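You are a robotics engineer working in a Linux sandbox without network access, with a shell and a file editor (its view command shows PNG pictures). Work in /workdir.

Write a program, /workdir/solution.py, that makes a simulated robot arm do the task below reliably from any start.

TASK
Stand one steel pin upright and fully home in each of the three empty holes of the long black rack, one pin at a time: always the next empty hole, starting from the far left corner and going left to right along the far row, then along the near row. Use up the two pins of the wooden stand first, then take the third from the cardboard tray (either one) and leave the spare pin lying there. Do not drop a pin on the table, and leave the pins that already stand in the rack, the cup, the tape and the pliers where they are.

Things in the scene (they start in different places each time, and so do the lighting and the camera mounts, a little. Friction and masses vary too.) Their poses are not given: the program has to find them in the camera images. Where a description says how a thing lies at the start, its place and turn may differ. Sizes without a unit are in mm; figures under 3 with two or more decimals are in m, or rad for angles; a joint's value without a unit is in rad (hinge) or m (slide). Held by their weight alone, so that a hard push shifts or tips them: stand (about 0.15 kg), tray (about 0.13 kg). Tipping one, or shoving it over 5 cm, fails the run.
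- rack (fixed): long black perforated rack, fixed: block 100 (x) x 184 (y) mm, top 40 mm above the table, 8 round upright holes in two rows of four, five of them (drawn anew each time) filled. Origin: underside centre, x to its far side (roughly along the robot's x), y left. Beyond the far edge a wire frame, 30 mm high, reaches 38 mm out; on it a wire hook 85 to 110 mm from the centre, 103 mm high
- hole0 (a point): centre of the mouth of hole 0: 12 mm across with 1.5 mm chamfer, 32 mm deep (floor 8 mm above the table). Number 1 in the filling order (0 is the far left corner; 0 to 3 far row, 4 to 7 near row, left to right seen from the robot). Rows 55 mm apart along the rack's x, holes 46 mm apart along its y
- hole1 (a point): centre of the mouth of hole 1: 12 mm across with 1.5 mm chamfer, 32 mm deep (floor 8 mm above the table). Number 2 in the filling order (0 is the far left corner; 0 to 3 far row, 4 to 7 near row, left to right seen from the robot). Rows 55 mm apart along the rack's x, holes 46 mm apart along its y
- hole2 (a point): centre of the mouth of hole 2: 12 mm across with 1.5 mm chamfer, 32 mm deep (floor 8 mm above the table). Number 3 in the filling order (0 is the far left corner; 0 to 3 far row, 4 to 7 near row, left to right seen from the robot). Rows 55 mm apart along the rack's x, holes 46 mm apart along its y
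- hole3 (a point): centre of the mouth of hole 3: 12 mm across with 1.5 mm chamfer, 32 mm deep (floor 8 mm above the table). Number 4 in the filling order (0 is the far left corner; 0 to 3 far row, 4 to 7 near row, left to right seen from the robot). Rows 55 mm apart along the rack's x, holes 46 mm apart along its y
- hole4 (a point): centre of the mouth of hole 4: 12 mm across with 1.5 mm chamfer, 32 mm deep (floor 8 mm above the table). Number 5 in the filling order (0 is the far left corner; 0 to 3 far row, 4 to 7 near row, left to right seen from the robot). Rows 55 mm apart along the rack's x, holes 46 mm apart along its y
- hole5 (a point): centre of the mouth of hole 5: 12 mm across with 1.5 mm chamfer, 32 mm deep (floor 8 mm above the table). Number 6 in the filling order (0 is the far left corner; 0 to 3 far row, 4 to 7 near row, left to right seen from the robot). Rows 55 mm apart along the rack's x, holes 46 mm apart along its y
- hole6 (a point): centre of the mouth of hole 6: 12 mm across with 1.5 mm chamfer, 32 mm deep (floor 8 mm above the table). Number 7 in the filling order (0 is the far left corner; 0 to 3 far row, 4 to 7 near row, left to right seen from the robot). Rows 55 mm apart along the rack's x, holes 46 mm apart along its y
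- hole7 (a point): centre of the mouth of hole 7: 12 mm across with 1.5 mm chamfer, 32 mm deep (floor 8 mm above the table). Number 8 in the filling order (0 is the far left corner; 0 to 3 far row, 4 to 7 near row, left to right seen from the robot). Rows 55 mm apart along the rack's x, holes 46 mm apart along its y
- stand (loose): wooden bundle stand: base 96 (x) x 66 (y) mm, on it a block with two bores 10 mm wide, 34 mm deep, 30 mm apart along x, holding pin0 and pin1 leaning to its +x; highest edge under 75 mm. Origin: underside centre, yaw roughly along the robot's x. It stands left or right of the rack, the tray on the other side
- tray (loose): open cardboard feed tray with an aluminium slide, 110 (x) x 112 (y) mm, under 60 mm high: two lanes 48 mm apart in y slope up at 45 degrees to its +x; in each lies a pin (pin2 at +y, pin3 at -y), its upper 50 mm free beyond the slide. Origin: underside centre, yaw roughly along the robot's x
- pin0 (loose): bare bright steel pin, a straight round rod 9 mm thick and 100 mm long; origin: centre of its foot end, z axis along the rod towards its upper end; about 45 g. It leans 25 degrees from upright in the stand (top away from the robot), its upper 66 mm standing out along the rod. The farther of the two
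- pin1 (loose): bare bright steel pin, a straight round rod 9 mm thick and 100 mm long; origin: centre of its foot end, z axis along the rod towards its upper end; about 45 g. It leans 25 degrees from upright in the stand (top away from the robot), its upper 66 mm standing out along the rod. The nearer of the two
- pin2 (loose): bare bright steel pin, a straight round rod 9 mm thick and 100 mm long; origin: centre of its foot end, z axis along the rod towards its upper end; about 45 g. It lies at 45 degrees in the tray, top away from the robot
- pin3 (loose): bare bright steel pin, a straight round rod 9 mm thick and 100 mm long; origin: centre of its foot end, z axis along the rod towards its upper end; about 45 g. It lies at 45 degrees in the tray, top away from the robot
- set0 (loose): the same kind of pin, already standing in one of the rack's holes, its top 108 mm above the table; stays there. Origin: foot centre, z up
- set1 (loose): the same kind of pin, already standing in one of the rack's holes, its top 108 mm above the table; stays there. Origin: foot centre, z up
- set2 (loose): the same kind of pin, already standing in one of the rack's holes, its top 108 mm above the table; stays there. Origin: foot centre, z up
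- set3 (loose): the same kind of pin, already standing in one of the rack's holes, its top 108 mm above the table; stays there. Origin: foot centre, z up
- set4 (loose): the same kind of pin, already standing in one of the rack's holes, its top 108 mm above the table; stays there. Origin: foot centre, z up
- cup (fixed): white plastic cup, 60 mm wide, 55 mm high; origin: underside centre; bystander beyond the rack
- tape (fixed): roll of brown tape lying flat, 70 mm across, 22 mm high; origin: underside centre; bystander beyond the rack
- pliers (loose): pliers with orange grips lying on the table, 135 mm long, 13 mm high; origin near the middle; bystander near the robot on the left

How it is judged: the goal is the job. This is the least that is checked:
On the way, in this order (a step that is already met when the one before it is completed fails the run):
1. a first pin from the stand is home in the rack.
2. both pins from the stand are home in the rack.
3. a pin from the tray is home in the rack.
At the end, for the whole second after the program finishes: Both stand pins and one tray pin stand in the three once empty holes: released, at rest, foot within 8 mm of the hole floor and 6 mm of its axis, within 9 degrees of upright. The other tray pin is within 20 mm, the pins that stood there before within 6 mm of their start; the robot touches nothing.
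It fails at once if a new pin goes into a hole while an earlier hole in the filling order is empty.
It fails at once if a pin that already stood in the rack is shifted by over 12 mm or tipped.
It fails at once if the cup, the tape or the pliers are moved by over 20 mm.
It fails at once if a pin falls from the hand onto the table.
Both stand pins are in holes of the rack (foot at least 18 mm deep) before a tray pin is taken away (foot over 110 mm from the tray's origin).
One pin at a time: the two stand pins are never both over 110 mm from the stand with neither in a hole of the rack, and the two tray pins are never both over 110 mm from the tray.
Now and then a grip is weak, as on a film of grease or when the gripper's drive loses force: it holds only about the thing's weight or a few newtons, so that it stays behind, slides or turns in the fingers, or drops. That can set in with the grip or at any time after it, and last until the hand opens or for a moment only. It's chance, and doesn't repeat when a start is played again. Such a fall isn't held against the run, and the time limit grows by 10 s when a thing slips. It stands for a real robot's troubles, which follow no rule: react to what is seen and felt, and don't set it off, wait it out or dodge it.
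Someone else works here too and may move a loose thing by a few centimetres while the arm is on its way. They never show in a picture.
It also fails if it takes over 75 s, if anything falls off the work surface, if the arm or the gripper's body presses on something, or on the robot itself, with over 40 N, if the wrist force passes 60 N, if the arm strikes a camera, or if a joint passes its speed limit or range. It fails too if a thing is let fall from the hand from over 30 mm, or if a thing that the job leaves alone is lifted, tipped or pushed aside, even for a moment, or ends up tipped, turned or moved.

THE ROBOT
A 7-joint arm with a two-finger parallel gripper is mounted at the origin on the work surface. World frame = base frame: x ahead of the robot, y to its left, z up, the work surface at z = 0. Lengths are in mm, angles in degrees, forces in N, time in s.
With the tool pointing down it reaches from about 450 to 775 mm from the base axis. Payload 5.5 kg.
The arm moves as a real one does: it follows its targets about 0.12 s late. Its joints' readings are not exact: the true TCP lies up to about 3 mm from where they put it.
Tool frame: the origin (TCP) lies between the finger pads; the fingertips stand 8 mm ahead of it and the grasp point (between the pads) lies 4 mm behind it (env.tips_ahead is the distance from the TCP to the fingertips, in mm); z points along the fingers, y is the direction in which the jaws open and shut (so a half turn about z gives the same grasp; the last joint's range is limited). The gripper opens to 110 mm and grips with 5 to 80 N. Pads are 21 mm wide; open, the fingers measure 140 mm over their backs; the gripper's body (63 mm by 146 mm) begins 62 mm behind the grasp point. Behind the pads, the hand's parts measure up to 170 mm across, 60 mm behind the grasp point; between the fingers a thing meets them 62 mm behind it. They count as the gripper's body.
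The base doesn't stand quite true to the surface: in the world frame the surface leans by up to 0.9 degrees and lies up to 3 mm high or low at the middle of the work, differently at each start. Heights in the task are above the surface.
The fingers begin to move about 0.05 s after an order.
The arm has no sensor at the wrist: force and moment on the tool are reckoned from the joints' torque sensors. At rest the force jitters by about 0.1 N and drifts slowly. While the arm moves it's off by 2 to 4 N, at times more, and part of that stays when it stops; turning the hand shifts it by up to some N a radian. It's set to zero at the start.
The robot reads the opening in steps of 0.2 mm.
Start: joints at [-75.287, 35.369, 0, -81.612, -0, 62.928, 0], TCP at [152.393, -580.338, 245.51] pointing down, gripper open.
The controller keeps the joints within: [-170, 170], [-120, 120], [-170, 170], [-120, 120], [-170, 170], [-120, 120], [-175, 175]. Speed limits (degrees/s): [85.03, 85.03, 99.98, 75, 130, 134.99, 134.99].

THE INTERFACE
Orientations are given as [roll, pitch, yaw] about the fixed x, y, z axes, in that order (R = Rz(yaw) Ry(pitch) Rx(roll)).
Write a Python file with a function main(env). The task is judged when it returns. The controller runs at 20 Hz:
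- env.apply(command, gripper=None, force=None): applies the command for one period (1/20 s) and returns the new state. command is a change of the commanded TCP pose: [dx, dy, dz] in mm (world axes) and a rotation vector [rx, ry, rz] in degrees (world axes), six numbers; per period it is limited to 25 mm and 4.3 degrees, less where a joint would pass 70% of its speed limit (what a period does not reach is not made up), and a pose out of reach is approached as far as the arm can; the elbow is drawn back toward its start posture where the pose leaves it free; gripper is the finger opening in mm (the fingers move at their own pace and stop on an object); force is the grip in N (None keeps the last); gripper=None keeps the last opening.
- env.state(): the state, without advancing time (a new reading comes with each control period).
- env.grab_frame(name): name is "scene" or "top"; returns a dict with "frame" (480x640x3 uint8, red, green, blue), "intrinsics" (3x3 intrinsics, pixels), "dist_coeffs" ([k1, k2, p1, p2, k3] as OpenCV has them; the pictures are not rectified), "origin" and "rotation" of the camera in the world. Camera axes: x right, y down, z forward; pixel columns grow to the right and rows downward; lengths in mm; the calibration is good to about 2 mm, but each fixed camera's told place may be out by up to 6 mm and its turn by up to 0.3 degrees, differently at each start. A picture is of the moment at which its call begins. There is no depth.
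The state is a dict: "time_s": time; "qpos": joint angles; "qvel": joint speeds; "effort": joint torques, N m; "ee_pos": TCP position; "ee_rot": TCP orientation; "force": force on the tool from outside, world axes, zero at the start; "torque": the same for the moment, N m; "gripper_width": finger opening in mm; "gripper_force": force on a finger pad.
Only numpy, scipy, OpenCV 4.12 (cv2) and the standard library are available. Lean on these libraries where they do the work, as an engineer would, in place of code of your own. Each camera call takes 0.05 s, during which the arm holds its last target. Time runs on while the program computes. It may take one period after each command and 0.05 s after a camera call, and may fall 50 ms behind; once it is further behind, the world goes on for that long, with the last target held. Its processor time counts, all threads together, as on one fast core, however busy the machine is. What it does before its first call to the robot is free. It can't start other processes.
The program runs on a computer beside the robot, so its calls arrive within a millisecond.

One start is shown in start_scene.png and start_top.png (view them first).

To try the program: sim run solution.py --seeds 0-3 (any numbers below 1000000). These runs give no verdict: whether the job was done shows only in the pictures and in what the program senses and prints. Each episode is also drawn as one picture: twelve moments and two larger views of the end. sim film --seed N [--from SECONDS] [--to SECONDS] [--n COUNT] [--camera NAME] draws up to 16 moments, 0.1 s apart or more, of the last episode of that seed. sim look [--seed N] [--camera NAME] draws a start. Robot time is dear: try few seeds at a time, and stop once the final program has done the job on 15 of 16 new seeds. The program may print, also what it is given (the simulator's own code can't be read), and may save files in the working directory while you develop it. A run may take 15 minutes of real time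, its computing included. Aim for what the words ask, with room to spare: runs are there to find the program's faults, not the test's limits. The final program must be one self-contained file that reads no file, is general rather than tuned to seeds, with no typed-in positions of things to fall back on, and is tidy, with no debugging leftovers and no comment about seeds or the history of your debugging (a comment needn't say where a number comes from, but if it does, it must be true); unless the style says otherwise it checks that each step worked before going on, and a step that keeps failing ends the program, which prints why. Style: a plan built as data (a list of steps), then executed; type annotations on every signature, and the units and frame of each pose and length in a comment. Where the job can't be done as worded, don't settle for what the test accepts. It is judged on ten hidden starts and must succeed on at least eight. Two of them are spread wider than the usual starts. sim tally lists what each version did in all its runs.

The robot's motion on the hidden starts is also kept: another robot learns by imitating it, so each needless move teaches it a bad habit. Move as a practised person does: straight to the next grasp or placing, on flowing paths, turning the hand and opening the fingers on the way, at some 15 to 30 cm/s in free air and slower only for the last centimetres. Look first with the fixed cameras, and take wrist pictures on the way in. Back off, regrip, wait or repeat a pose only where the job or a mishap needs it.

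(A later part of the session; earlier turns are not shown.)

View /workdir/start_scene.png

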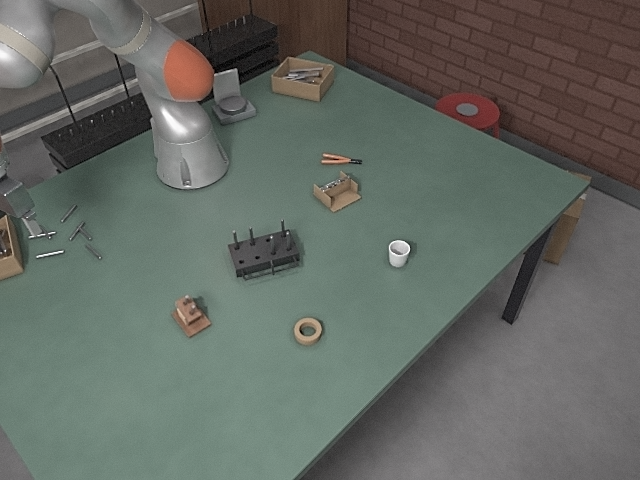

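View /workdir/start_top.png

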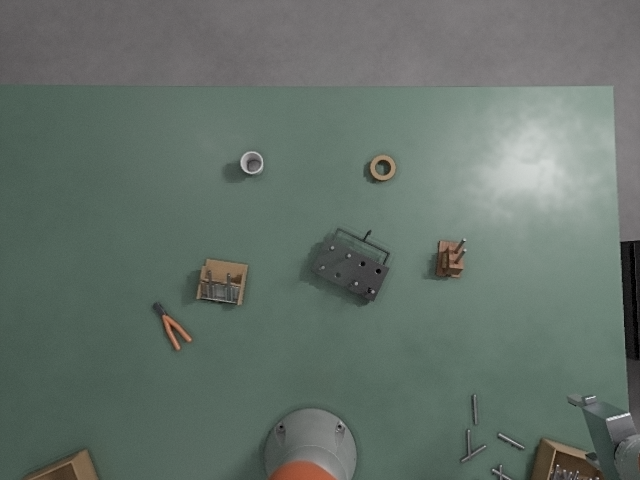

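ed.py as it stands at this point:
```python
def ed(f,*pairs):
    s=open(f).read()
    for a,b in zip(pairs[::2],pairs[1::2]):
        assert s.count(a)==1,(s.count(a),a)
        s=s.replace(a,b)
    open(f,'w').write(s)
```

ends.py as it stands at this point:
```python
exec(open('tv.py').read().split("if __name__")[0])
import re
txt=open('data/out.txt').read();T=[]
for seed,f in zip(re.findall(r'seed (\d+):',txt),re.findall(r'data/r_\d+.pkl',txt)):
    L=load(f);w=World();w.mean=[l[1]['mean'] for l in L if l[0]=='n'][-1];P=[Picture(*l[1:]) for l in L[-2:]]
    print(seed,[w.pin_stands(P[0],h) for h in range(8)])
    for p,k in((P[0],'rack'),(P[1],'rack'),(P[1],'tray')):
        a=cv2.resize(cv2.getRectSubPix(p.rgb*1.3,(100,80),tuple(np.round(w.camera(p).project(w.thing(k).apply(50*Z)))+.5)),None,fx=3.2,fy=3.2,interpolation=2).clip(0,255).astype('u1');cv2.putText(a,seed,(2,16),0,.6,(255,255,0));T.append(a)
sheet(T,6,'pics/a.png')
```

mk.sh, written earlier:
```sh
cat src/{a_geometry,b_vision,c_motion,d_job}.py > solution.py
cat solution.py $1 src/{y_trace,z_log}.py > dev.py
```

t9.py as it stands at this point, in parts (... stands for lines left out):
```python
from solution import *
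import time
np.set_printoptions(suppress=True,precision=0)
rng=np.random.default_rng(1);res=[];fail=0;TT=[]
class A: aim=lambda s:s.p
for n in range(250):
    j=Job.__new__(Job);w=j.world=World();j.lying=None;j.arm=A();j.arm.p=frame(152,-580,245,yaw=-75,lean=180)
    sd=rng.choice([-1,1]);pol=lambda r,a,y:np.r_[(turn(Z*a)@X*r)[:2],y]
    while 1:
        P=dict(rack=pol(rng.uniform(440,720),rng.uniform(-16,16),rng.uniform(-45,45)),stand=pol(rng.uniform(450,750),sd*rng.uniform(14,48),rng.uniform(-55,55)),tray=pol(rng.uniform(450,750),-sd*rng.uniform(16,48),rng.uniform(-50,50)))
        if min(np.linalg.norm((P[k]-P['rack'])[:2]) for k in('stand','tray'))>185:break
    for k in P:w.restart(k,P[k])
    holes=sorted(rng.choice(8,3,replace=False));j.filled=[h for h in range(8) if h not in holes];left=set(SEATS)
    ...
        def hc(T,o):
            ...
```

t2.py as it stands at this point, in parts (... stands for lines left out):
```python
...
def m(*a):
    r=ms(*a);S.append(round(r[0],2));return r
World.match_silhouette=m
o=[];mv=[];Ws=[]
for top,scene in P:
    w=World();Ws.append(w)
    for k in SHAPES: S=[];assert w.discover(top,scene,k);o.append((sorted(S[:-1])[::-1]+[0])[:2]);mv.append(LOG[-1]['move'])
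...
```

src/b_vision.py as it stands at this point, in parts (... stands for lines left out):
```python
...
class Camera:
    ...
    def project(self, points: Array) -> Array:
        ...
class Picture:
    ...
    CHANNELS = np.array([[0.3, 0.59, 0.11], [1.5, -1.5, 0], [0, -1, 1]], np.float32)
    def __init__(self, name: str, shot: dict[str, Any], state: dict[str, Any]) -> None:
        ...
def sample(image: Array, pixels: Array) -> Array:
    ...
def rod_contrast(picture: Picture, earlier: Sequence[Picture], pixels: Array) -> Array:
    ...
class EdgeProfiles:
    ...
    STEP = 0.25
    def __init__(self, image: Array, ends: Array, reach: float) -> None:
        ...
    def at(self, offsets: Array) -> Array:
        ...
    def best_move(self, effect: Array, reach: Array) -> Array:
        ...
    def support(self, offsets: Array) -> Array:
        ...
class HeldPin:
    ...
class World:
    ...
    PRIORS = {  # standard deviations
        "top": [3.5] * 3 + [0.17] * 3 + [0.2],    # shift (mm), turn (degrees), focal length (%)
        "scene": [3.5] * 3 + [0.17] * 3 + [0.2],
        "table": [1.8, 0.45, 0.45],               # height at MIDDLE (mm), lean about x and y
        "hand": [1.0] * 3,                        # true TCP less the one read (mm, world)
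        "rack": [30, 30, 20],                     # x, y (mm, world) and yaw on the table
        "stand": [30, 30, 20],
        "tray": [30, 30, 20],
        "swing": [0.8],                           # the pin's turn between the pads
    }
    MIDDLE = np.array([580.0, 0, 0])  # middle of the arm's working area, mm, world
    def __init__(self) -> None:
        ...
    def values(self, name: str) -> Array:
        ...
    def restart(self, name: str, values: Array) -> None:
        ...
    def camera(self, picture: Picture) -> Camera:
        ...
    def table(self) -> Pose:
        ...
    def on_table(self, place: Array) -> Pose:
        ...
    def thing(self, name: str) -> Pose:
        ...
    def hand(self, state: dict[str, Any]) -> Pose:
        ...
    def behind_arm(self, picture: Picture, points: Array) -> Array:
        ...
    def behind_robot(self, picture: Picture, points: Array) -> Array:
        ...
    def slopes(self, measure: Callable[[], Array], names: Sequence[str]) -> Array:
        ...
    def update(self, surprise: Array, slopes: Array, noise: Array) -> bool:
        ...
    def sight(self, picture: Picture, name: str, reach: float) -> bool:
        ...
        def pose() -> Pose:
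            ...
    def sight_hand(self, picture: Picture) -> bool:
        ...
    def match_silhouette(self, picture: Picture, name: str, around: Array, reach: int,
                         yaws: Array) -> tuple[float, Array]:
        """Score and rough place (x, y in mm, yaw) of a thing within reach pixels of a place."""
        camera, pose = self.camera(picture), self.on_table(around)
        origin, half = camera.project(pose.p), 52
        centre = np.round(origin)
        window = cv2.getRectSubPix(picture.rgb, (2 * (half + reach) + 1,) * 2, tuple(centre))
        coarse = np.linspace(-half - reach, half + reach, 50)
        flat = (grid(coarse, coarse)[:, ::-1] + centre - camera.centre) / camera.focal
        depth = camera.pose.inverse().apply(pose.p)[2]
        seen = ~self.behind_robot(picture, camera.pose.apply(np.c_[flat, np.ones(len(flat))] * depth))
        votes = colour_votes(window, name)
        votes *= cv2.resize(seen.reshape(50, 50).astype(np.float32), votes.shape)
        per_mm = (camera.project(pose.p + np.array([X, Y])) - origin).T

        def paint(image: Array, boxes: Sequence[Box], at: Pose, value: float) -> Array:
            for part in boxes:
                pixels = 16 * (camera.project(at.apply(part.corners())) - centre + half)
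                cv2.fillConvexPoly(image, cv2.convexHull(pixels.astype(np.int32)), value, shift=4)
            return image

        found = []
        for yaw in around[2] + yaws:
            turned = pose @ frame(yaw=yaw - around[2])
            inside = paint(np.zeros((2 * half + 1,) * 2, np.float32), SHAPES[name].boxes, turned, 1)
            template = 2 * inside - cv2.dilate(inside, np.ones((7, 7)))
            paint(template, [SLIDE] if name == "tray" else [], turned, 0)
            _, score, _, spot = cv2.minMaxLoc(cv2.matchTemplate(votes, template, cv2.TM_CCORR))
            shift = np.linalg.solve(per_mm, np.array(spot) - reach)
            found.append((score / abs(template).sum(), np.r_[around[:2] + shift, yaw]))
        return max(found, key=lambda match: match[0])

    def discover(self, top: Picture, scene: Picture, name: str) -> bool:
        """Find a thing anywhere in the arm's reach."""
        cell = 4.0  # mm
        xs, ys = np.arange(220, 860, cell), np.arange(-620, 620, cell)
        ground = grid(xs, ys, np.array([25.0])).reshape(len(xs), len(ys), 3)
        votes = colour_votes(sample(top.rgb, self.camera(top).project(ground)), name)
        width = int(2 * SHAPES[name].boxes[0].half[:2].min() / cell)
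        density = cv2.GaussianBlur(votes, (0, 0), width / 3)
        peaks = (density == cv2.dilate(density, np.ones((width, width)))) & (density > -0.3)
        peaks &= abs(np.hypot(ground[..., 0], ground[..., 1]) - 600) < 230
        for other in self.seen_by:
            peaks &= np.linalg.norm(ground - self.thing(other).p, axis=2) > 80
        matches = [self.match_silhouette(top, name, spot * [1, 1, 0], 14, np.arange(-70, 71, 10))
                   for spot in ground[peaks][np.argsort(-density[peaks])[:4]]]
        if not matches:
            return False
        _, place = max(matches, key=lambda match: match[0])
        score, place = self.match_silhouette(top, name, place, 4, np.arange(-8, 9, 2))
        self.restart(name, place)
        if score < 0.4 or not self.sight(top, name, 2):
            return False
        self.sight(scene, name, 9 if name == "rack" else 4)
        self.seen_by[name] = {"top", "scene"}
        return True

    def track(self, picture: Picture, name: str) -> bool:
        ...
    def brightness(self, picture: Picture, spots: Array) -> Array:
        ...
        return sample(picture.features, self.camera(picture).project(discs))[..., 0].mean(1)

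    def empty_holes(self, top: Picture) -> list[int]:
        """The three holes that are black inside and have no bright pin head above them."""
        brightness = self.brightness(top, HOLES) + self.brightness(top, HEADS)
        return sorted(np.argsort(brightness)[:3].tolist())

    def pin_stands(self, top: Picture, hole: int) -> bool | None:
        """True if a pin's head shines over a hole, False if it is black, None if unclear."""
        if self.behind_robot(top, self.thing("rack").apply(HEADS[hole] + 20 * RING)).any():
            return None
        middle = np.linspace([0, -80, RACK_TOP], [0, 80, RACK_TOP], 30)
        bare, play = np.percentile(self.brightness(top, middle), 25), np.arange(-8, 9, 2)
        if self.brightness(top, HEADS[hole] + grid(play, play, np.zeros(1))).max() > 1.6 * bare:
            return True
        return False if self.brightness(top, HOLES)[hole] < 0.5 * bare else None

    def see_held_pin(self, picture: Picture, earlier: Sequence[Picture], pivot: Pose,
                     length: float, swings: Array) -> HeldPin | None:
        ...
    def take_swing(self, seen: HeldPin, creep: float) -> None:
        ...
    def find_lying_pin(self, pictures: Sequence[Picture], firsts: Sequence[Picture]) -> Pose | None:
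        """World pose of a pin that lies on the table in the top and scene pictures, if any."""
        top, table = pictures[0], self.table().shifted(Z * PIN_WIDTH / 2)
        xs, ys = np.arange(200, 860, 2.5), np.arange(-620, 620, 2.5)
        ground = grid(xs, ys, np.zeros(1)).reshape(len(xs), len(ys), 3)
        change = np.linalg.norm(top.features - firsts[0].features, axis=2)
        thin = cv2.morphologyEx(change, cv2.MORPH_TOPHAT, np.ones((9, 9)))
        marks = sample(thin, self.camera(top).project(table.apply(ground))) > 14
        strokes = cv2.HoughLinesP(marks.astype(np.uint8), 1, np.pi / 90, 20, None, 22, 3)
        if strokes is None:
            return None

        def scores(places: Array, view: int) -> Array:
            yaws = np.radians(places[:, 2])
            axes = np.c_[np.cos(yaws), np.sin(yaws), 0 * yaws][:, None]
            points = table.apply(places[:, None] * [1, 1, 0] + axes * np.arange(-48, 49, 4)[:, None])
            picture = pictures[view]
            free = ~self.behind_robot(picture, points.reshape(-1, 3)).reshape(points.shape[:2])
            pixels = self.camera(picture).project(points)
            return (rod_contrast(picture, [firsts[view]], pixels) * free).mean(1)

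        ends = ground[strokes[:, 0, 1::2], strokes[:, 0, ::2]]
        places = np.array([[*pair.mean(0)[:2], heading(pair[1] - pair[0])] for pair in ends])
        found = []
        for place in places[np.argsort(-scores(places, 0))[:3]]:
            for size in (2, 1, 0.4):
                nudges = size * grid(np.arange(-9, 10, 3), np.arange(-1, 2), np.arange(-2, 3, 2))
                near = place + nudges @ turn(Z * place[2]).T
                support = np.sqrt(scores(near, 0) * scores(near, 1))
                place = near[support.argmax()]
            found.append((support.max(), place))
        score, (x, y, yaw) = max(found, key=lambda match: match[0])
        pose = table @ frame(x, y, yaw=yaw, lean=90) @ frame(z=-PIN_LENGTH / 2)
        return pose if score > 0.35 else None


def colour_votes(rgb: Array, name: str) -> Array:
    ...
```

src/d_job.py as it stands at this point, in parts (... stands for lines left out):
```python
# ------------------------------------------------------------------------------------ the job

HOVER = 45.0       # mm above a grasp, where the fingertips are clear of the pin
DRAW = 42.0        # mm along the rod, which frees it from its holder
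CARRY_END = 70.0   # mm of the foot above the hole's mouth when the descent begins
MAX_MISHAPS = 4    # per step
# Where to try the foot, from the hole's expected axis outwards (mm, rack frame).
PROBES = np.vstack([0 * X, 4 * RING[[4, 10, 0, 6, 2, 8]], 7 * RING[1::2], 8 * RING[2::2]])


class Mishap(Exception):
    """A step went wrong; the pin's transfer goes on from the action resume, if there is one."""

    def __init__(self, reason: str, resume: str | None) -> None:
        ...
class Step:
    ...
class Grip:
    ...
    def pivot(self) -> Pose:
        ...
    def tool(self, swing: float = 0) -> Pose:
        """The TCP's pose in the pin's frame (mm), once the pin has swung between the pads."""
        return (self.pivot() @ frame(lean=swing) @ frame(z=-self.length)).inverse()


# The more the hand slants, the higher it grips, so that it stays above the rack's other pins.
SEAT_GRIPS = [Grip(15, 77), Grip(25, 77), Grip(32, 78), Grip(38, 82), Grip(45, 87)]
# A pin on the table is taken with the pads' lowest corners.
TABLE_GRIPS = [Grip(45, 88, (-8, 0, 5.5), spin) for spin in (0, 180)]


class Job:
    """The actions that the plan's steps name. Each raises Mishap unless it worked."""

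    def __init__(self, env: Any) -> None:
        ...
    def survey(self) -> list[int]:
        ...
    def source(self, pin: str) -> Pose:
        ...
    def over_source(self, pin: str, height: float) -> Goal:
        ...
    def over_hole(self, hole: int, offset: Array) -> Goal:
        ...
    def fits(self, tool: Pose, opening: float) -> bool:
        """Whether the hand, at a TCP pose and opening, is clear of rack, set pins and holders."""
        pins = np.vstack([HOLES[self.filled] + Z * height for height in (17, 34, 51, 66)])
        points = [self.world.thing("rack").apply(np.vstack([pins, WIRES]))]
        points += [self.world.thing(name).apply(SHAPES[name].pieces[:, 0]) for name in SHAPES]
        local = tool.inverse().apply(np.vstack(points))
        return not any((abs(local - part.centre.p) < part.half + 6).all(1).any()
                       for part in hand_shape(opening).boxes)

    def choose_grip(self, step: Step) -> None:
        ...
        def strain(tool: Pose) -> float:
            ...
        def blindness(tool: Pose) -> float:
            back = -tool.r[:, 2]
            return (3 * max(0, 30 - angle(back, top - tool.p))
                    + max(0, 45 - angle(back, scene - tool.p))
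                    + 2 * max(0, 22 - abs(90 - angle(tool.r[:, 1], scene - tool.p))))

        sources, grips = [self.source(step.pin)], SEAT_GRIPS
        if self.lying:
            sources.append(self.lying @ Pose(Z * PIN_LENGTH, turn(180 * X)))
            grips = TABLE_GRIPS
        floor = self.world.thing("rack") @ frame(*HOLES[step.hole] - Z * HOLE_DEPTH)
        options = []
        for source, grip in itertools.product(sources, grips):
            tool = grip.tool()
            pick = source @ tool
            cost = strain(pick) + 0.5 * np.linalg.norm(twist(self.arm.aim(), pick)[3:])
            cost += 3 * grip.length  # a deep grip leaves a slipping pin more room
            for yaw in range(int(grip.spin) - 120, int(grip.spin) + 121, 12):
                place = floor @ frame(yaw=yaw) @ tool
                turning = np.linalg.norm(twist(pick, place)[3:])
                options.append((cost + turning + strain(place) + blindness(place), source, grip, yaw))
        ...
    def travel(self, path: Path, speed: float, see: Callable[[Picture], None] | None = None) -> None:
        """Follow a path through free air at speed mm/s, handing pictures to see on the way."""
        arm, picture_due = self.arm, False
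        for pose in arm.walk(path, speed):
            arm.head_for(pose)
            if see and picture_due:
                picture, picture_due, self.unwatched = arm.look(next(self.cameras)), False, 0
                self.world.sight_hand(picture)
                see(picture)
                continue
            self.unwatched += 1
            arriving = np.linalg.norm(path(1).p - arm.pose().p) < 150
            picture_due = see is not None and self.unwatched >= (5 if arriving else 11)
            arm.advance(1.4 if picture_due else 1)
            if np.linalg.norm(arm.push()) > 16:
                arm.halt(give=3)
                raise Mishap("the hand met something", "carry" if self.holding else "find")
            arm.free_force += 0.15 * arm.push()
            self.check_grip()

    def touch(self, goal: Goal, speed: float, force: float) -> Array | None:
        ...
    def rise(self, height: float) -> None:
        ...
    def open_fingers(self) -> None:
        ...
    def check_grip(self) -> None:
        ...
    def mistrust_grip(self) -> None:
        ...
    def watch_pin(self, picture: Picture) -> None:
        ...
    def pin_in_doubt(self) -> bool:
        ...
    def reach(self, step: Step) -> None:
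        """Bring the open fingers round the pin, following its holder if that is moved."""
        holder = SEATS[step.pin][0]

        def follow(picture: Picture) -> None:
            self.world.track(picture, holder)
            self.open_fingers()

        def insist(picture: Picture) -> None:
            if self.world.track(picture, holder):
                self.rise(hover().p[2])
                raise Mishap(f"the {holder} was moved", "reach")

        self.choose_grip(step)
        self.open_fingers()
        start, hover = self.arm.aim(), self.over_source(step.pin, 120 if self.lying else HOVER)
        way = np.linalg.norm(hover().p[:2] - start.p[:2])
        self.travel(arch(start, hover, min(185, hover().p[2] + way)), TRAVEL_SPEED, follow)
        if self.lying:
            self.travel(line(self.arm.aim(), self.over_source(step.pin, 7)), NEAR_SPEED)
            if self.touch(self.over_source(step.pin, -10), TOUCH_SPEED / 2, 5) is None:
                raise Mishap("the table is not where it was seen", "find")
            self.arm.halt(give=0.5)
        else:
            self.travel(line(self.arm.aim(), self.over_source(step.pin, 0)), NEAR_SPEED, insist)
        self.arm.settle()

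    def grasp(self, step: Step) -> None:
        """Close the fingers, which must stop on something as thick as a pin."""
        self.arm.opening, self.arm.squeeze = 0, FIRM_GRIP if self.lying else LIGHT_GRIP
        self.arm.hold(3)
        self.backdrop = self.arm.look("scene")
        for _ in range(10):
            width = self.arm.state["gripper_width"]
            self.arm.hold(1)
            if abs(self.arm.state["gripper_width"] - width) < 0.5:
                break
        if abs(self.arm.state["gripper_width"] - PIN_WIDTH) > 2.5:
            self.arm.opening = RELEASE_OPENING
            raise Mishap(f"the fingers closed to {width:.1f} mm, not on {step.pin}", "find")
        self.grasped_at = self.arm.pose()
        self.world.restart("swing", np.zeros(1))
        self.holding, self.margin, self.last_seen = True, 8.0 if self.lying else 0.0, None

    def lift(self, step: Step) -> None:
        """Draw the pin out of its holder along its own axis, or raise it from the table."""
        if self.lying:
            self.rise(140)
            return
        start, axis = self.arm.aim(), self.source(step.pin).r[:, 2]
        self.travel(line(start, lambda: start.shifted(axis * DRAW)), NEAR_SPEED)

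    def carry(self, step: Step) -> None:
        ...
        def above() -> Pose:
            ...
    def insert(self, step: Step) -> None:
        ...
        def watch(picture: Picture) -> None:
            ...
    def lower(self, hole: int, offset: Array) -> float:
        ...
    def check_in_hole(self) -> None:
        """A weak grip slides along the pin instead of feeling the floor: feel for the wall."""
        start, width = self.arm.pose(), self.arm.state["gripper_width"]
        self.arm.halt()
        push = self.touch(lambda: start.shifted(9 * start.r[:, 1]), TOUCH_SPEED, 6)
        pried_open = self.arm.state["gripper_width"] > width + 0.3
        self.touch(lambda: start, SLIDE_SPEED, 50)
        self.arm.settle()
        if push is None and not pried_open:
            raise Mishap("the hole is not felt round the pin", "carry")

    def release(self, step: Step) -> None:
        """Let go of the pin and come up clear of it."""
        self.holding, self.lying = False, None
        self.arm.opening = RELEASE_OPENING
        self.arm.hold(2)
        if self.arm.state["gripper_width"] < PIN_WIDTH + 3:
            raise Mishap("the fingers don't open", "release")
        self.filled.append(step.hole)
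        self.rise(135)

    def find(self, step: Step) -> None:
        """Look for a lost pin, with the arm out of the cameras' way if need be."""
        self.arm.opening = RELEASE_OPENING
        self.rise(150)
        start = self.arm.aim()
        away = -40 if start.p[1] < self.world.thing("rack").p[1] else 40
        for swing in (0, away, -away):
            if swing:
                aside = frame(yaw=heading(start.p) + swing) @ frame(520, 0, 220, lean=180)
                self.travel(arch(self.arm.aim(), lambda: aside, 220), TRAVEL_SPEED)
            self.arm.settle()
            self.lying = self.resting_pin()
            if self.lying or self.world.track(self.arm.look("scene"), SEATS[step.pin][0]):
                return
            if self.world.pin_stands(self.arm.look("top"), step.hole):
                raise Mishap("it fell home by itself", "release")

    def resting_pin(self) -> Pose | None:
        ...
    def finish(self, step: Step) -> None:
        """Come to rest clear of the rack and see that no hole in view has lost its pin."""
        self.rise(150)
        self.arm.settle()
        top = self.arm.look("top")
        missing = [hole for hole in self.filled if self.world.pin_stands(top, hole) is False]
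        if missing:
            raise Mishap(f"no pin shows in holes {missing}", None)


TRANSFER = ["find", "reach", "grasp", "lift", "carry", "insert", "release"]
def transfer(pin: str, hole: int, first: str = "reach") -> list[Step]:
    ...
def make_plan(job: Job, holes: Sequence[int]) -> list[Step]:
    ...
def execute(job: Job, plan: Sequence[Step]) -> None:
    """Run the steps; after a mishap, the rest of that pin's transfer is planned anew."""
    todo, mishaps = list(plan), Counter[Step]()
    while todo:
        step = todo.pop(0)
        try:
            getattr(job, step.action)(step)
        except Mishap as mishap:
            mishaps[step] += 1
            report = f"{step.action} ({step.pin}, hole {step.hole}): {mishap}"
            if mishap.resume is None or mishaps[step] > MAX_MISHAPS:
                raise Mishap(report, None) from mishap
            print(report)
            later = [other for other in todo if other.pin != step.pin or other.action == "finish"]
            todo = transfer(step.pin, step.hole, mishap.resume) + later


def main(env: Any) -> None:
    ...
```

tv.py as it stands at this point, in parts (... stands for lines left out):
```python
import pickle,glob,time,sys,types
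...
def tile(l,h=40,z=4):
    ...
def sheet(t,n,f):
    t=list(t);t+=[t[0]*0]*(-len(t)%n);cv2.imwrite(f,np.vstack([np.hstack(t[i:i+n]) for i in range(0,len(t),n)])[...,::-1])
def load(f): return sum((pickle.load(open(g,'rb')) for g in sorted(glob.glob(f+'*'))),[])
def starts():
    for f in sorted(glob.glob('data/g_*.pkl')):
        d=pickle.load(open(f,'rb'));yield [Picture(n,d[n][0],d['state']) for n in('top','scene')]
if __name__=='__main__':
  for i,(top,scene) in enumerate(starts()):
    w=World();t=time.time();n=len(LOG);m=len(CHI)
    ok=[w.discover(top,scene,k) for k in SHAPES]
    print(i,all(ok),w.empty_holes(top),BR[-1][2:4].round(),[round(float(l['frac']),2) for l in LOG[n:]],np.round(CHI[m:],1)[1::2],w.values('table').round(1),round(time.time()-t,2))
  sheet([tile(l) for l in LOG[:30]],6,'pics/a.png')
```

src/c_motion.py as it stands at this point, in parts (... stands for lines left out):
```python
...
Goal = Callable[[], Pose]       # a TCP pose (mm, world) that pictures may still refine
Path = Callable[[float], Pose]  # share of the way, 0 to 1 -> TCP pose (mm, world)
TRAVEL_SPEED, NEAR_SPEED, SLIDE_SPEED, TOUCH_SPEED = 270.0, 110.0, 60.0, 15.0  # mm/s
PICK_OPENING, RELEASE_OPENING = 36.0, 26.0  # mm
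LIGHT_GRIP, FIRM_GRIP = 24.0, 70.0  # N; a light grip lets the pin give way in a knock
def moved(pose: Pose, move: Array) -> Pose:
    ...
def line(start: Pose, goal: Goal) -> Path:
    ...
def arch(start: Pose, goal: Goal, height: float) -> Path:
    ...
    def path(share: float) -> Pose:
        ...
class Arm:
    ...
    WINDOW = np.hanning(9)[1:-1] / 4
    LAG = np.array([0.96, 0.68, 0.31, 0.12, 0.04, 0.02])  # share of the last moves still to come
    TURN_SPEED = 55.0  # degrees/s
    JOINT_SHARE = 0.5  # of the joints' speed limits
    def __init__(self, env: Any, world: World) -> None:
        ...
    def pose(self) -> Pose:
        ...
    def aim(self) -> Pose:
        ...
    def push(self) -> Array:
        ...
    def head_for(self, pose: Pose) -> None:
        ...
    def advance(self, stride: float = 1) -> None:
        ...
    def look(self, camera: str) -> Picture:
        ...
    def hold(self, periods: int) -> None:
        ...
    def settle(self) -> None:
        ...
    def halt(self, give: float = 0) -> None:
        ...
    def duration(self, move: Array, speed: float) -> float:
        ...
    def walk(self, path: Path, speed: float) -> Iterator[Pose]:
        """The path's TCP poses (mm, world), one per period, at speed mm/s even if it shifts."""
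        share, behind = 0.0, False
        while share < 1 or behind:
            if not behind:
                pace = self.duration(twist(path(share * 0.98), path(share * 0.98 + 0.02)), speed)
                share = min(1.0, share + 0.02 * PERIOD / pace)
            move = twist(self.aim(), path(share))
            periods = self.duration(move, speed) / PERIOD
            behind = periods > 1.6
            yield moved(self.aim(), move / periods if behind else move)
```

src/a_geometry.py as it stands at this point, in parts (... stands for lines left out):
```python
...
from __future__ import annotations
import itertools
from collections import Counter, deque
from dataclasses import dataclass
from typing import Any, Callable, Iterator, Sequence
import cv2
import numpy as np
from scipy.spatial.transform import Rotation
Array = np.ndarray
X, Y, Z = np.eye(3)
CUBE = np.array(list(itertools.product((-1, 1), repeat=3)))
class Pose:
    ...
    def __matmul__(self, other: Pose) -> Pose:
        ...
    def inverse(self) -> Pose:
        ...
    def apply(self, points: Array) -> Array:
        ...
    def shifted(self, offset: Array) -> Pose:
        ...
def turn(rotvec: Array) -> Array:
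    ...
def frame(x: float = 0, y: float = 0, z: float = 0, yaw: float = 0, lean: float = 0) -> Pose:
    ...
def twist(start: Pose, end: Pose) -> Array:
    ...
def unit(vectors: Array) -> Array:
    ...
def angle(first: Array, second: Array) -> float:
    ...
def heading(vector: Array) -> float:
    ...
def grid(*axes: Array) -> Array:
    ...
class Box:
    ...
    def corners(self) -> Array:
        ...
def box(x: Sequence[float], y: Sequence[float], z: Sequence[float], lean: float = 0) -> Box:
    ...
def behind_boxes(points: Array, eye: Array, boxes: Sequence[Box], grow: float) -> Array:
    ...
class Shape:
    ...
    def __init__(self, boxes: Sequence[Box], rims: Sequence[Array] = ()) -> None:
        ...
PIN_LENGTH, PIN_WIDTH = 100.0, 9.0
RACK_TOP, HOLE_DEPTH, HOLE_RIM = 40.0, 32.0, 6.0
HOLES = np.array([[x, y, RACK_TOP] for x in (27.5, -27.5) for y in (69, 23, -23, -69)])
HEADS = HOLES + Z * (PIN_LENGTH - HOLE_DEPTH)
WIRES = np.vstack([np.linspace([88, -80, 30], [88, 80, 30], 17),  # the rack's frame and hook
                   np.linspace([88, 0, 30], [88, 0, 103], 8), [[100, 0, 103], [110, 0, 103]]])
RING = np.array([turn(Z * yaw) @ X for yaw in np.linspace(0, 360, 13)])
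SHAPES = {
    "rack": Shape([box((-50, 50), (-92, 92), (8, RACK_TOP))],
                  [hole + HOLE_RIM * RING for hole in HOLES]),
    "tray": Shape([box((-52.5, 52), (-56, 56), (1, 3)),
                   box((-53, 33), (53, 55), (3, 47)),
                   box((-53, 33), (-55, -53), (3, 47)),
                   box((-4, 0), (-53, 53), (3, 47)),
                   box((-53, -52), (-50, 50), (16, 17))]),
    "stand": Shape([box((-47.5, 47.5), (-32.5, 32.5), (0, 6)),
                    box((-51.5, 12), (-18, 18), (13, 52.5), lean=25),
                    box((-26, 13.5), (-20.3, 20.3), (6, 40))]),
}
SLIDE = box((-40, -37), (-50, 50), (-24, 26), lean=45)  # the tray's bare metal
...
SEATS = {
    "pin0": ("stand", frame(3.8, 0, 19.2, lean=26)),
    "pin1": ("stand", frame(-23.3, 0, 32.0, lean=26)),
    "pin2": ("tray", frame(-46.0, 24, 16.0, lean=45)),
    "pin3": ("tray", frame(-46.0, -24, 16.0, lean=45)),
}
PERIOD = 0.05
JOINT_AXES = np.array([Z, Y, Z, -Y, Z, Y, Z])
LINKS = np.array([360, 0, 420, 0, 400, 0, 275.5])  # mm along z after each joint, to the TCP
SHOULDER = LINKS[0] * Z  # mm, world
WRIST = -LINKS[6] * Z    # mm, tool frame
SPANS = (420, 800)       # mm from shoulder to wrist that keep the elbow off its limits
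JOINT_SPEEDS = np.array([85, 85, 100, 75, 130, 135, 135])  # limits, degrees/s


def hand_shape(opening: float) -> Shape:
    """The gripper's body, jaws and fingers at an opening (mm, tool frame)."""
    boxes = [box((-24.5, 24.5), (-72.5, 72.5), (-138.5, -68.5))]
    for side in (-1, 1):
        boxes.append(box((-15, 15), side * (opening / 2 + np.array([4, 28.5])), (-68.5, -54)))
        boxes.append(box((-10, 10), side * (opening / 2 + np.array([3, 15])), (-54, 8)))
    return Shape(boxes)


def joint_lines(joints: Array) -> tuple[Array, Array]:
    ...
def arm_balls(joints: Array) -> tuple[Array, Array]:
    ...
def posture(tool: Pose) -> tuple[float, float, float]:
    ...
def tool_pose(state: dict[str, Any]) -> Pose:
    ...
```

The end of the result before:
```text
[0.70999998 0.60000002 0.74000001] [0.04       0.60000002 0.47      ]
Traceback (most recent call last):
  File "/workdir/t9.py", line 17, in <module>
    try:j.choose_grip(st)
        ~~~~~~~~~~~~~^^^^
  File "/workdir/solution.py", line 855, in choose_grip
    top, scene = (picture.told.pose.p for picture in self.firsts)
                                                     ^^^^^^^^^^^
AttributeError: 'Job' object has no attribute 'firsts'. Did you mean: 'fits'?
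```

```bash
cd /workdir; export OMP_NUM_THREADS=1; sed -i "s/j.lying=None;/&j.firsts=FI;/; s/^import time/import time,pickle,glob;d=pickle.load(open(glob.glob('data\/g_*')[0],'rb'));FI=[Picture(n,d[n][0],d['state']) for n in('top','scene')]/" t9.py; python3 t9.py; sed -i "s/for k in SHAPES: S/for k in ('rack','stand','tray'): S/" t2.py; python3 t2.py | head -1; sed -n 1,30p solution.py >/dev/null; wc -l solution.py src/*; awk 'length>100' solution.py
```

```text
0 0.05457711219787598
[[ 15.  14.   6. 420. 481.  26.   2.]
 [ 15.  18.   6. 439. 496.  33.  13.]
 [ 15.  27.   8. 443. 529.  40.  22.]
 [ 25.  39.  15. 468. 635.  63.  61.]
 [ 26.  46.  25. 576. 763.  77.  98.]
 [ 26.  55.  32. 619. 787.  84. 109.]
 [ 27.  55.  47. 670. 796.  88. 115.]]
[0.70999998 0.74000001 0.58999997] [0.04 0.63 0.31]
  1191 solution.py
   216 src/a_geometry.py
   413 src/b_vision.py
   119 src/c_motion.py
   443 src/d_job.py
    39 src/d_proto.py
     9 src/x_drop.py
     6 src/x_miss.py
    33 src/y_trace.py
    18 src/z_log.py
  2487 total
        exposure = np.median((now[..., :1] + 20) / (abs(before[..., :1]) + 20), (1, 2), keepdims=True)
        hidden |= (self.behind_arm if is_hand else self.behind_robot)(picture, pose().apply(middles))
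        seen = ~self.behind_robot(picture, camera.pose.apply(np.c_[flat, np.ones(len(flat))] * depth))
            self.restart(name, self.match_silhouette(picture, name, place, 3, np.arange(-6, 7, 2))[1])
        slid = beyond[np.cumsum(rod_contrast(picture, earlier, trail) - 0.65 * scores[best]).argmax()]
            points = table.apply(places[:, None] * [1, 1, 0] + axes * np.arange(-48, 49, 4)[:, None])
        self.queue.extend([tool_pose(self.state).shifted(give * unit(self.push()))] * len(self.queue))
                options.append((cost + turning + strain(place) + blindness(place), source, grip, yaw))
    def travel(self, path: Path, speed: float, see: Callable[[Picture], None] | None = None) -> None:
    plan = [step for pin, hole in zip(("pin1", "pin0", third), holes) for step in transfer(pin, hole)]
```

```bash
cd /workdir; export OMP_NUM_THREADS=1; python3 - <<'E'
from ed import ed
ed('src/b_vision.py','''        exposure = np.median((now[..., :1] + 20) / (abs(before[..., :1]) + 20), (1, 2), keepdims=True)
        layers.append(now - exposure * before)''','''        exposure = (now[..., :1] + 20) / (abs(before[..., :1]) + 20)
        layers.append(now - np.median(exposure, (1, 2), keepdims=True) * before)''',
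"        hidden |= (self.behind_arm if is_hand else self.behind_robot)(picture,","        behind = self.behind_arm if is_hand else self.behind_robot\n        hidden |= behind(picture,",
"        seen = ~self.behind_robot(picture, camera.pose.apply(np.c_[flat, np.ones(len(flat))] * depth))","        around_thing = camera.pose.apply(np.c_[flat, np.ones(len(flat))] * depth)\n        seen = ~self.behind_robot(picture, around_thing)",
"            self.restart(name, self.match_silhouette(picture, name, place, 3, np.arange(-6, 7, 2))[1])","            _, place = self.match_silhouette(picture, name, place, 3, np.arange(-6, 7, 2))\n            self.restart(name, place)",
"        slid = beyond[np.cumsum(rod_contrast(picture, earlier, trail) - 0.65 * scores[best]).argmax()]","        goes_on = rod_contrast(picture, earlier, trail) - 0.65 * scores[best]\n        slid = beyond[np.cumsum(goes_on).argmax()]",
"            axes = np.c_[np.cos(yaws), np.sin(yaws), 0 * yaws][:, None]\n            points = table.apply(places[:, None] * [1, 1, 0] + axes * np.arange(-48, 49, 4)[:, None])","            axes = np.c_[np.cos(yaws), np.sin(yaws), 0 * yaws]\n            rods = axes[:, None] * np.arange(-48, 49, 4)[:, None]\n            points = table.apply(places[:, None] * [1, 1, 0] + rods)",
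"score < 0.4 or","score < 0.35 or")
ed('src/c_motion.py',"        self.queue.extend([tool_pose(self.state).shifted(give * unit(self.push()))] * len(self.queue))","        rest = tool_pose(self.state).shifted(give * unit(self.push()))\n        self.queue.extend([rest] * len(self.queue))")
ed('src/d_job.py','''                turning = np.linalg.norm(twist(pick, place)[3:])
                options.append((cost + turning + strain(place) + blindness(place), source, grip, yaw))''','''                placing = np.linalg.norm(twist(pick, place)[3:]) + strain(place) + blindness(place)
                options.append((cost + placing, source, grip, yaw))''',
"speed: float, see: Callable","speed: float,\n               see: Callable",
'''    plan = [step for pin, hole in zip(("pin1", "pin0", third), holes) for''','''    pins = ("pin1", "pin0", third)
    plan = [step for pin, hole in zip(pins, holes) for''',"(17, 34, 51, 66)","(17, 34, 51, 68)")
E
cat > src/x_move.py <<'E'

_sv=Job.survey;_tr=World.track;_J=[]
def _sv2(j):
    r=_sv(j);_J.append(j)
    for k in('stand','tray'): j.world.mean[j.world.part[k]]+=[20,-25,8]
    return r
Job.survey=_sv2
World.track=lambda w,p,n:np.linalg.norm(_J[0].arm.pose().p-w.thing(n).p)<(175 if n=='stand' else 135) and _tr(w,p,n)
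E
bash mk.sh "src/x_move.py src/x_drop.py"; sim run dev.py --seeds 19-21
```

```text
seed 19: ran (44.95 s, 0.65 s of it while the program computed)
  peaks (forces smoothed over 0.04 s; joint_speed as a share of its limit): {'wrist_N': 40.09, 'joint_speed': 0.61}
  printed:
    [0, 1, 3] [488.5  -3.4  -0.8] [ 643.7 -256.8   27.8] [571.1 352.6   2.8]
     MOVED stand scene 5.1 [551.9 383.4  -5.4]
    reach (pin1, hole 0): the hand met something @5.3
     lying (array([ 594.8, -294.4,    1.8]), array([-0.3,  0.9,  0. ]))
     lying None
    find (pin1, hole 0): it fell home by itself @6.5
     INJECT drop
     mistrust 9.1 0.0
    carry (pin0, hole 1): the pin slipped out of the fingers @9.3
     lying (array([ 599. , -301.2,    1.8]), array([-0.4,  0.9,  0. ]))
     lying None
     lying (array([712.7, 201. ,   6.8]), array([-0.8,  0.5,  0. ]))
     lying (array([714.1, 199.3,   6.8]), array([-0.8,  0.6,  0. ]))
     23.5 pin0 45 192 depth 34.5 [-0.   0.3 13.2] 1.6/9 -4.3/0 -2.8/0 1.2/0 -1.3/1
     MOVED tray scene 25.5 [ 626.5 -230.4   20. ]
    reach (pin2, hole 3): the tray was moved @25.8
    grasp (pin2, hole 3): the fingers closed to 0.5 mm, not on pin2 @27.2
     lying None
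     lying (array([ 435. , -315.4,    1.2]), array([1. , 0.3, 0. ]))
     lying (array([ 435.1, -315. ,    1.2]), array([1. , 0.3, 0. ]))
     42.3 pin2 45 204 depth 32.1 [-0.3  2.  15.4] 0.1/0 -1.4/1 1.1/0 -0.9/1 -1.4/7 0.1/3
    Done: three pins are home.
    data/r_2179521514.pkl
seed 20: ran (53.2 s, 0.5 s of it while the program computed)
  peaks (forces smoothed over 0.04 s; joint_speed as a share of its limit): {'wrist_N': 51.82, 'joint_speed': 0.61}
  printed:
    [5, 6, 7] [669.6 -34.   -0.1] [ 538.5 -233.2   -0.7] [460.4 230.1   9.4]
     MOVED stand scene 4.1 [441.7 257.    0.9]
    reach (pin1, hole 5): the hand met something @4.7
     lying None
     lying None
     lying None
     INJECT drop
     mistrust 14.6 0.0
    carry (pin1, hole 5): the pin slipped out of the fingers @14.8
     lying (array([687.4,  82.8,   5.3]), array([-0.8,  0.6, -0. ]))
     lying (array([687.4,  82.9,   5.3]), array([-0.8,  0.6, -0. ]))
     26.3 pin1 45 84 depth 34.5 [-0.4 -1.7 11.5] -1.9/10 9.5/16 6.0/0 5.0/0 -0.5/0 -2.0/3 -
     34.1 pin0 38 0 depth 30.4 [-0.7 -1.9  9.9] 1.6/6 2.1/6 3.1/6
    grasp (pin2, hole 7): the fingers closed to 0.5 mm, not on pin2 @36.9
     lying None
     lying (array([ 413.2, -215.7,    8.3]), array([-1. ,  0.2, -0. ]))
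     lying (array([ 413.6, -215.9,    8.3]), array([-1. ,  0.2, -0. ]))
     50.6 pin2 45 0 depth 30.7 [-0.7  1.2  8.7] - -3.3/1 -0.3/7 -0.8/4
    Done: three pins are home.
    data/r_2179434897.pkl
seed 21: ran (9.53 s, 0.53 s of it while the program computed)
  peaks (forces smoothed over 0.04 s; joint_speed as a share of its limit): {'wrist_N': 4.54, 'joint_speed': 0.47}
  printed:
    [0, 3, 6] [569.5 -52.8  -8.5] [ 632.6 -330.5   27.1] [575.5 207.4 -25.7]
     MOVED stand scene 4.3 [555.6 231.2 -33.2]
     INJECT drop
     mistrust 6.6 0.0
    carry (pin1, hole 0): the pin slipped out of the fingers @6.8
     lying (array([731. , 102.3,   6.6]), array([-1. , -0.1, -0. ]))
     lying (array([731.9, 101.2,   6.6]), array([-1., -0., -0.]))
    Stopped: reach (pin1, hole 0): the hand can't get at the pin @7.8 @7.8
    data/r_2178873135.pkl
seed 19 drawn, picture: /workdir/pics/film_54_19.png
seed 20 drawn, picture: /workdir/pics/film_54_20.png
seed 21 drawn, picture: /workdir/pics/film_54_21.png
3 run
```

```bash
cd /workdir; export OMP_NUM_THREADS=1; python3 - <<'E'
exec(open('tv.py').read().split("if __name__")[0])
np.set_printoptions(suppress=True,linewidth=220,precision=1)
for l in load('data/r_2179434897.pkl'):
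    if l[0]!='n':
        s=l[3]
        if 3.9<s['time_s']<4.9 or np.linalg.norm(s['force'])>20: print(l[0],round(s['time_s'],2),l[1],s['ee_pos'],s['force'],s['gripper_width'])
E
```

```text
a 3.94 [-7.4 18.9 -2.1 -0.2 -0.2  1.8] [518.9 138.8 165.7] [-3.6 -6.3  0.5] 36.058
a 3.99 [-4.9 11.6 -1.3 -0.1 -0.1  1.1] [515.1 149.5 164.6] [-2.8 -6.2 -1.4] 36.058
a 4.04 [-5.1 11.3 -1.4 -0.1 -0.1  1.1] [510.2 162.  163.3] [-4.  -4.  -1.4] 36.058
a 4.09 [-5.3 10.9 -1.6 -0.1 -0.1  1.1] [505.1 174.2 161.9] [-4.  -3.5 -0.2] 36.058
a 4.14 [-7.3 14.3 -2.7 -0.1 -0.2  1.4] [499.9 185.8 160.4] [-3.  -6.6  1.3] 36.058
f 4.14 scene [499.9 185.8 160.4] [-3.  -6.6  1.3] 36.058
a 4.24 [-6.8 12.5 -4.5 -0.1 -0.2  1.2] [489.6 206.7 157. ] [-3.8 -5.1  0.4] 36.058
a 4.29 [-3.1  5.4 -3.2 -0.1 -0.1  0.4] [485.6 214.6 154.8] [-3.9 -5.4  1.4] 36.058
a 4.34 [-2.3  3.7 -3.5 -0.  -0.  -0. ] [481.3 222.5 151.9] [-6.  -2.6  0.4] 36.058
a 4.39 [-1.8  2.6 -3.8 -0.  -0.  -0.4] [477.8 228.5 148.6] [-6.5 -3.5  1.6] 36.058
a 4.44 [-2.4  3.2 -5.8 -0.  -0.  -1. ] [475.1 232.9 145.1] [-4.4 -6.2 -0.2] 36.058
f 4.44 top [475.1 232.9 145.1] [-4.4 -6.2 -0.2] 36.058
a 4.54 [-3.1  3.8 -7.3 -0.  -0.  -1.4] [471.  238.6 137.5] [-3.6 -5.7  0.9] 36.058
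a 4.59 [-1.9  2.4 -4.6  0.  -0.  -0.8] [469.4 240.8 133.5] [-3.5 -5.6  0.5] 36.058
a 4.64 [-1.9  2.4 -4.5 -0.  -0.  -0.8] [467.6 243.5 128.9] [-0.5 -9.4 26.8] 36.058
a 4.69 [ 4.8 -5.7 13.   0.  -0.   1.8] [467.5 246.6 126.1] [10.6 -8.2 65.4] 36.058
a 4.74 [ 0.   0.   0.3 -0.  -0.  -0. ] [467.4 246.5 127.3] [-2.5 -4.1 15. ] 36.058
a 4.79 [ 0.   0.   1.3 -0.  -0.  -0. ] [467.4 244.7 129.6] [-4.8 -3.8  2.9] 30.25
a 4.84 [-0.1 -0.1  2.7 -0.   0.  -0. ] [467.6 243.7 131.6] [-3.2 -5.  -1.1] 27.346
a 4.89 [ 0.  -0.   4.1  0.   0.  -0. ] [467.7 243.2 133.6] [-3.8 -4.9 -2.2] 26.62
a 19.56 [ 0.1 -0.   1.  -0.  -0.  -0. ] [617.6 133.   13. ] [-14.4   3.3  18.5] 25.894000000000002
a 26.26 [ 0.   0.1  1.7  0.  -0.   0. ] [641.5 -18.7  93.7] [ 0.7 -3.9 20.8] 7.018
```

```bash
cd /workdir; export OMP_NUM_THREADS=1; python3 - <<'E'
from ed import ed
ed('src/c_motion.py',"while share < 1 or behind:","while share < 1 or behind or np.linalg.norm(twist(self.aim(), path(1))) > 2:")
ed('src/a_geometry.py',"\n\ndef hand_shape","WRIST_BOX = box((-55, 55), (-55, 55), (-300, -155))  # the arm's last links, tool frame\n\n\ndef hand_shape")
ed('src/b_vision.py','''        found = []
        for place in places[''','''        for name, radius in (("tray", 70), ("stand", 45)):
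            places = places[np.linalg.norm((places - self.values(name))[:, :2], axis=1) > radius]
        if not len(places):
            return None
        found = []
        for place in places[''',
'''top: Picture, hole: int) -> bool | None:
        """True if a pin's head shines over a hole, False if it is black, None if unclear."""''','''top: Picture, first: Picture, hole: int) -> bool | None:
        """True if a new pin's head shines over a hole, False if it is black, None if unclear."""''',
'''        if self.brightness(top, HEADS[hole] + grid(play, play, np.zeros(1))).max() > 1.6 * bare:
            return True
''','''        spots = HEADS[hole] + grid(play, play, np.zeros(1))
        head = self.brightness(top, spots).max()
        if head > 1.6 * bare:
            return True if head > 1.4 * self.brightness(first, spots).max() else None
''')
ed('src/d_job.py',"HOVER = 45.0 ","HOVER = 60.0 ",
'''        arm, picture_due = self.arm, False
''','''        arm, picture_due, arriving = self.arm, False, False
''',"                picture, picture_due, self.unwatched = arm.look(next(self.cameras)), False, 0\n",
'''                # Close to a holder the arm hides it from the top camera.
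                camera = "scene" if arriving and not self.holding else next(self.cameras)
                picture, picture_due, self.unwatched = arm.look(camera), False, 0
''','"carry" if self.holding else "find")','"carry" if self.holding else AGAIN)',
"MAX_MISHAPS = 4    # per step\n","CLEAR = 135.0      # height of the TCP (mm, world) at which the fingers clear the rack's pins\nMAX_MISHAPS = 4    # per step\nAGAIN = \"again\"    # resume with the step that failed\n",
'''        self.filled.append(step.hole)
        self.rise(135)
''','''        self.filled.append(step.hole)
''','"""Let go of the pin and come up clear of it."""','"""Let go of the pin, opening no wider than its neighbours allow."""',
'''        self.open_fingers()
        start, hover''','''        self.open_fingers()
        self.rise(CLEAR)
        start, hover''',
"                self.rise(hover().p[2])\n","                self.arm.halt()\n                self.rise(hover().p[2])\n",
'''            todo = transfer(step.pin, step.hole, mishap.resume) + later''','''            if mishap.resume == AGAIN:
                todo.insert(0, step)
            else:
                todo = transfer(step.pin, step.hole, mishap.resume) + later''',
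"for part in hand_shape(opening).boxes)","for part in (*hand_shape(opening).boxes, WRIST_BOX))",
"[Grip(45, 88, (-8, 0, 5.5), spin) for spin in (0, 180)]","[Grip(slant, length, (-8, 0, 5.5), spin)\n               for slant, length in ((45, 88), (57, 90), (68, 91)) for spin in (0, 180)]",
"            cost += 3 * grip.length  # a deep grip leaves a slipping pin more room\n","            cost += 3 * grip.length  # a deep grip leaves a slipping pin more room\n            cost += 5 * max(0, grip.slant - 45)\n",
"range(int(grip.spin) - 120, int(grip.spin) + 121, 12)","range(-180, 180, 10) if self.lying else range(-120, 121, 12)",
'''        self.arm.opening = RELEASE_OPENING
        self.rise(150)
        start''','''        from_hole = self.arm.pose().p - self.over_hole(step.hole, 0 * Z)().p
        self.arm.opening = RELEASE_OPENING
        self.rise(CLEAR + 15)
        start''',
'''            if self.world.pin_stands(self.arm.look("top"), step.hole):''','''            if (np.linalg.norm(from_hole[:2]) < 20
                    and self.world.pin_stands(self.arm.look("top"), self.firsts[0], step.hole)):''',
"self.rise(150)","self.rise(CLEAR + 15)","self.rise(140)","self.rise(CLEAR)",
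"        missing = [hole for hole in self.filled if self.world.pin_stands(top, hole) is False]","        missing = [hole for hole in self.filled[-3:]\n                   if self.world.pin_stands(top, self.firsts[0], hole) is False]")
E
sed -i 's/175 if/195 if/; s/else 135/else 165/' src/x_move.py; rm data/r_*
bash mk.sh "src/x_move.py src/x_drop.py"; sim run dev.py --seeds 19-21 | tee data/out.txt; sed -i '/pin_stands/d' ends.py; python3 ends.py
```

View /workdir/pics/a.png

```text
seed 19: ran (40.75 s, 0.55 s of it while the program computed)
  peaks (forces smoothed over 0.04 s; joint_speed as a share of its limit): {'wrist_N': 27.25, 'joint_speed': 0.64}
  printed:
    [0, 1, 3] [488.5  -3.4  -0.8] [ 643.7 -256.8   27.8] [571.1 352.6   2.8]
     MOVED stand scene 4.8 [551.8 384.2  -5.5]
     mistrust 7.2 8.024546205997467
     INJECT drop
    carry (pin1, hole 0): the pin slipped out of the fingers @7.6
     lying None
     lying (array([627.9, 171.6,   6.3]), array([-0.4,  0.9,  0. ]))
     lying (array([628.1, 170.5,   6.3]), array([-0.4,  0.9,  0. ]))
     21.1 pin1 45 -100 depth 28.5 [ 1.   0.2 14. ] -4.4/0 - - -0.5/3 -0.3/3
     29.6 pin0 15 0 depth 33.4 [ 1.1  0.5 22. ] -1.5/1 -0.5/0 -1.0/0 -0.0/0
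     MOVED tray scene 31.6 [ 625.5 -229.7   19.9]
    reach (pin2, hole 3): the tray was moved @31.7
     38.0 pin2 32 48 depth 35.9 [ 1.4 -1.7 16.4] - 0.3/3 0.3/1 -2.2/0 1.8/0
    Done: three pins are home.
    data/r_2180776467.pkl
seed 20: ran (37.08 s, 0.57 s of it while the program computed)
  peaks (forces smoothed over 0.04 s; joint_speed as a share of its limit): {'wrist_N': 16.19, 'joint_speed': 0.6}
  printed:
    [5, 6, 7] [669.6 -34.   -0.1] [ 538.5 -233.2   -0.7] [460.4 230.1   9.4]
     MOVED stand scene 4.2 [441.4 257.2   1. ]
     INJECT drop
     mistrust 6.8 0.0
    carry (pin1, hole 5): the pin slipped out of the fingers @7.0
     lying (array([715.4, 121.4,   5.8]), array([-0.9,  0.4, -0. ]))
     lying (array([712.7, 122.8,   5.8]), array([-0.9,  0.4, -0. ]))
     lying (array([711.9, 121.4,   5.8]), array([-0.9,  0.4, -0. ]))
     19.3 pin1 45 100 depth 35.8 [ 1.7  1.1 13.6] 7.1/0 3.1/0 - - 0.6/0 1.6/0 -
     26.9 pin0 38 0 depth 29.9 [-0.7 -0.3  6.6] -0.5/7 -0.5/6 1.5/6
     MOVED tray scene 28.8 [ 518.4 -207.8   -8.7]
    reach (pin2, hole 7): the tray was moved @28.9
     34.4 pin2 32 24 depth 32.0 [-1.3 -0.2 11.2] - -2.4/1 -2.4/3
    Done: three pins are home.
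    data/r_2180492854.pkl
seed 21: ran (39.31 s, 0.56 s of it while the program computed)
  peaks (forces smoothed over 0.04 s; joint_speed as a share of its limit): {'wrist_N': 23.62, 'joint_speed': 0.69}
  printed:
    [0, 3, 6] [569.5 -52.8  -8.5] [ 632.6 -330.5   27.1] [575.5 207.4 -25.7]
     MOVED stand scene 4.2 [555.7 231.1 -33. ]
     INJECT drop
     mistrust 6.8 0.0
    carry (pin1, hole 0): the pin slipped out of the fingers @7.0
     lying (array([632.5,  93. ,   6.3]), array([1., 0., 0.]))
     lying (array([632.6,  90.5,   6.3]), array([1. , 0.1, 0. ]))
     17.6 pin1 57 -100 depth 32.7 [-0.2  0.5 13.9] - 0.8/1 -3.2/0 -0.2/0 -0.7/0 -0.2/1 -0.2/0
     26.1 pin0 32 12 depth 30.7 [ 0.7 -0.3  6.7] 0.8/4 -0.7/1 1.8/0
     MOVED tray scene 28.1 [ 610.4 -306.3   19.7]
    reach (pin2, hole 6): the tray was moved @28.2
     mistrust 30.7 10.071039944887161
     36.7 pin2 32 48 depth 30.6 [-1.4  1.5 19.1] - !-8.4/3 !-10.9/1 -10.4/1 -10.9/3
    Done: three pins are home.
    data/r_2180610400.pkl
seed 19 drawn, picture: /workdir/pics/film_57_19.png
seed 20 drawn, picture: /workdir/pics/film_57_20.png
seed 21 drawn, picture: /workdir/pics/film_57_21.png
3 run
```

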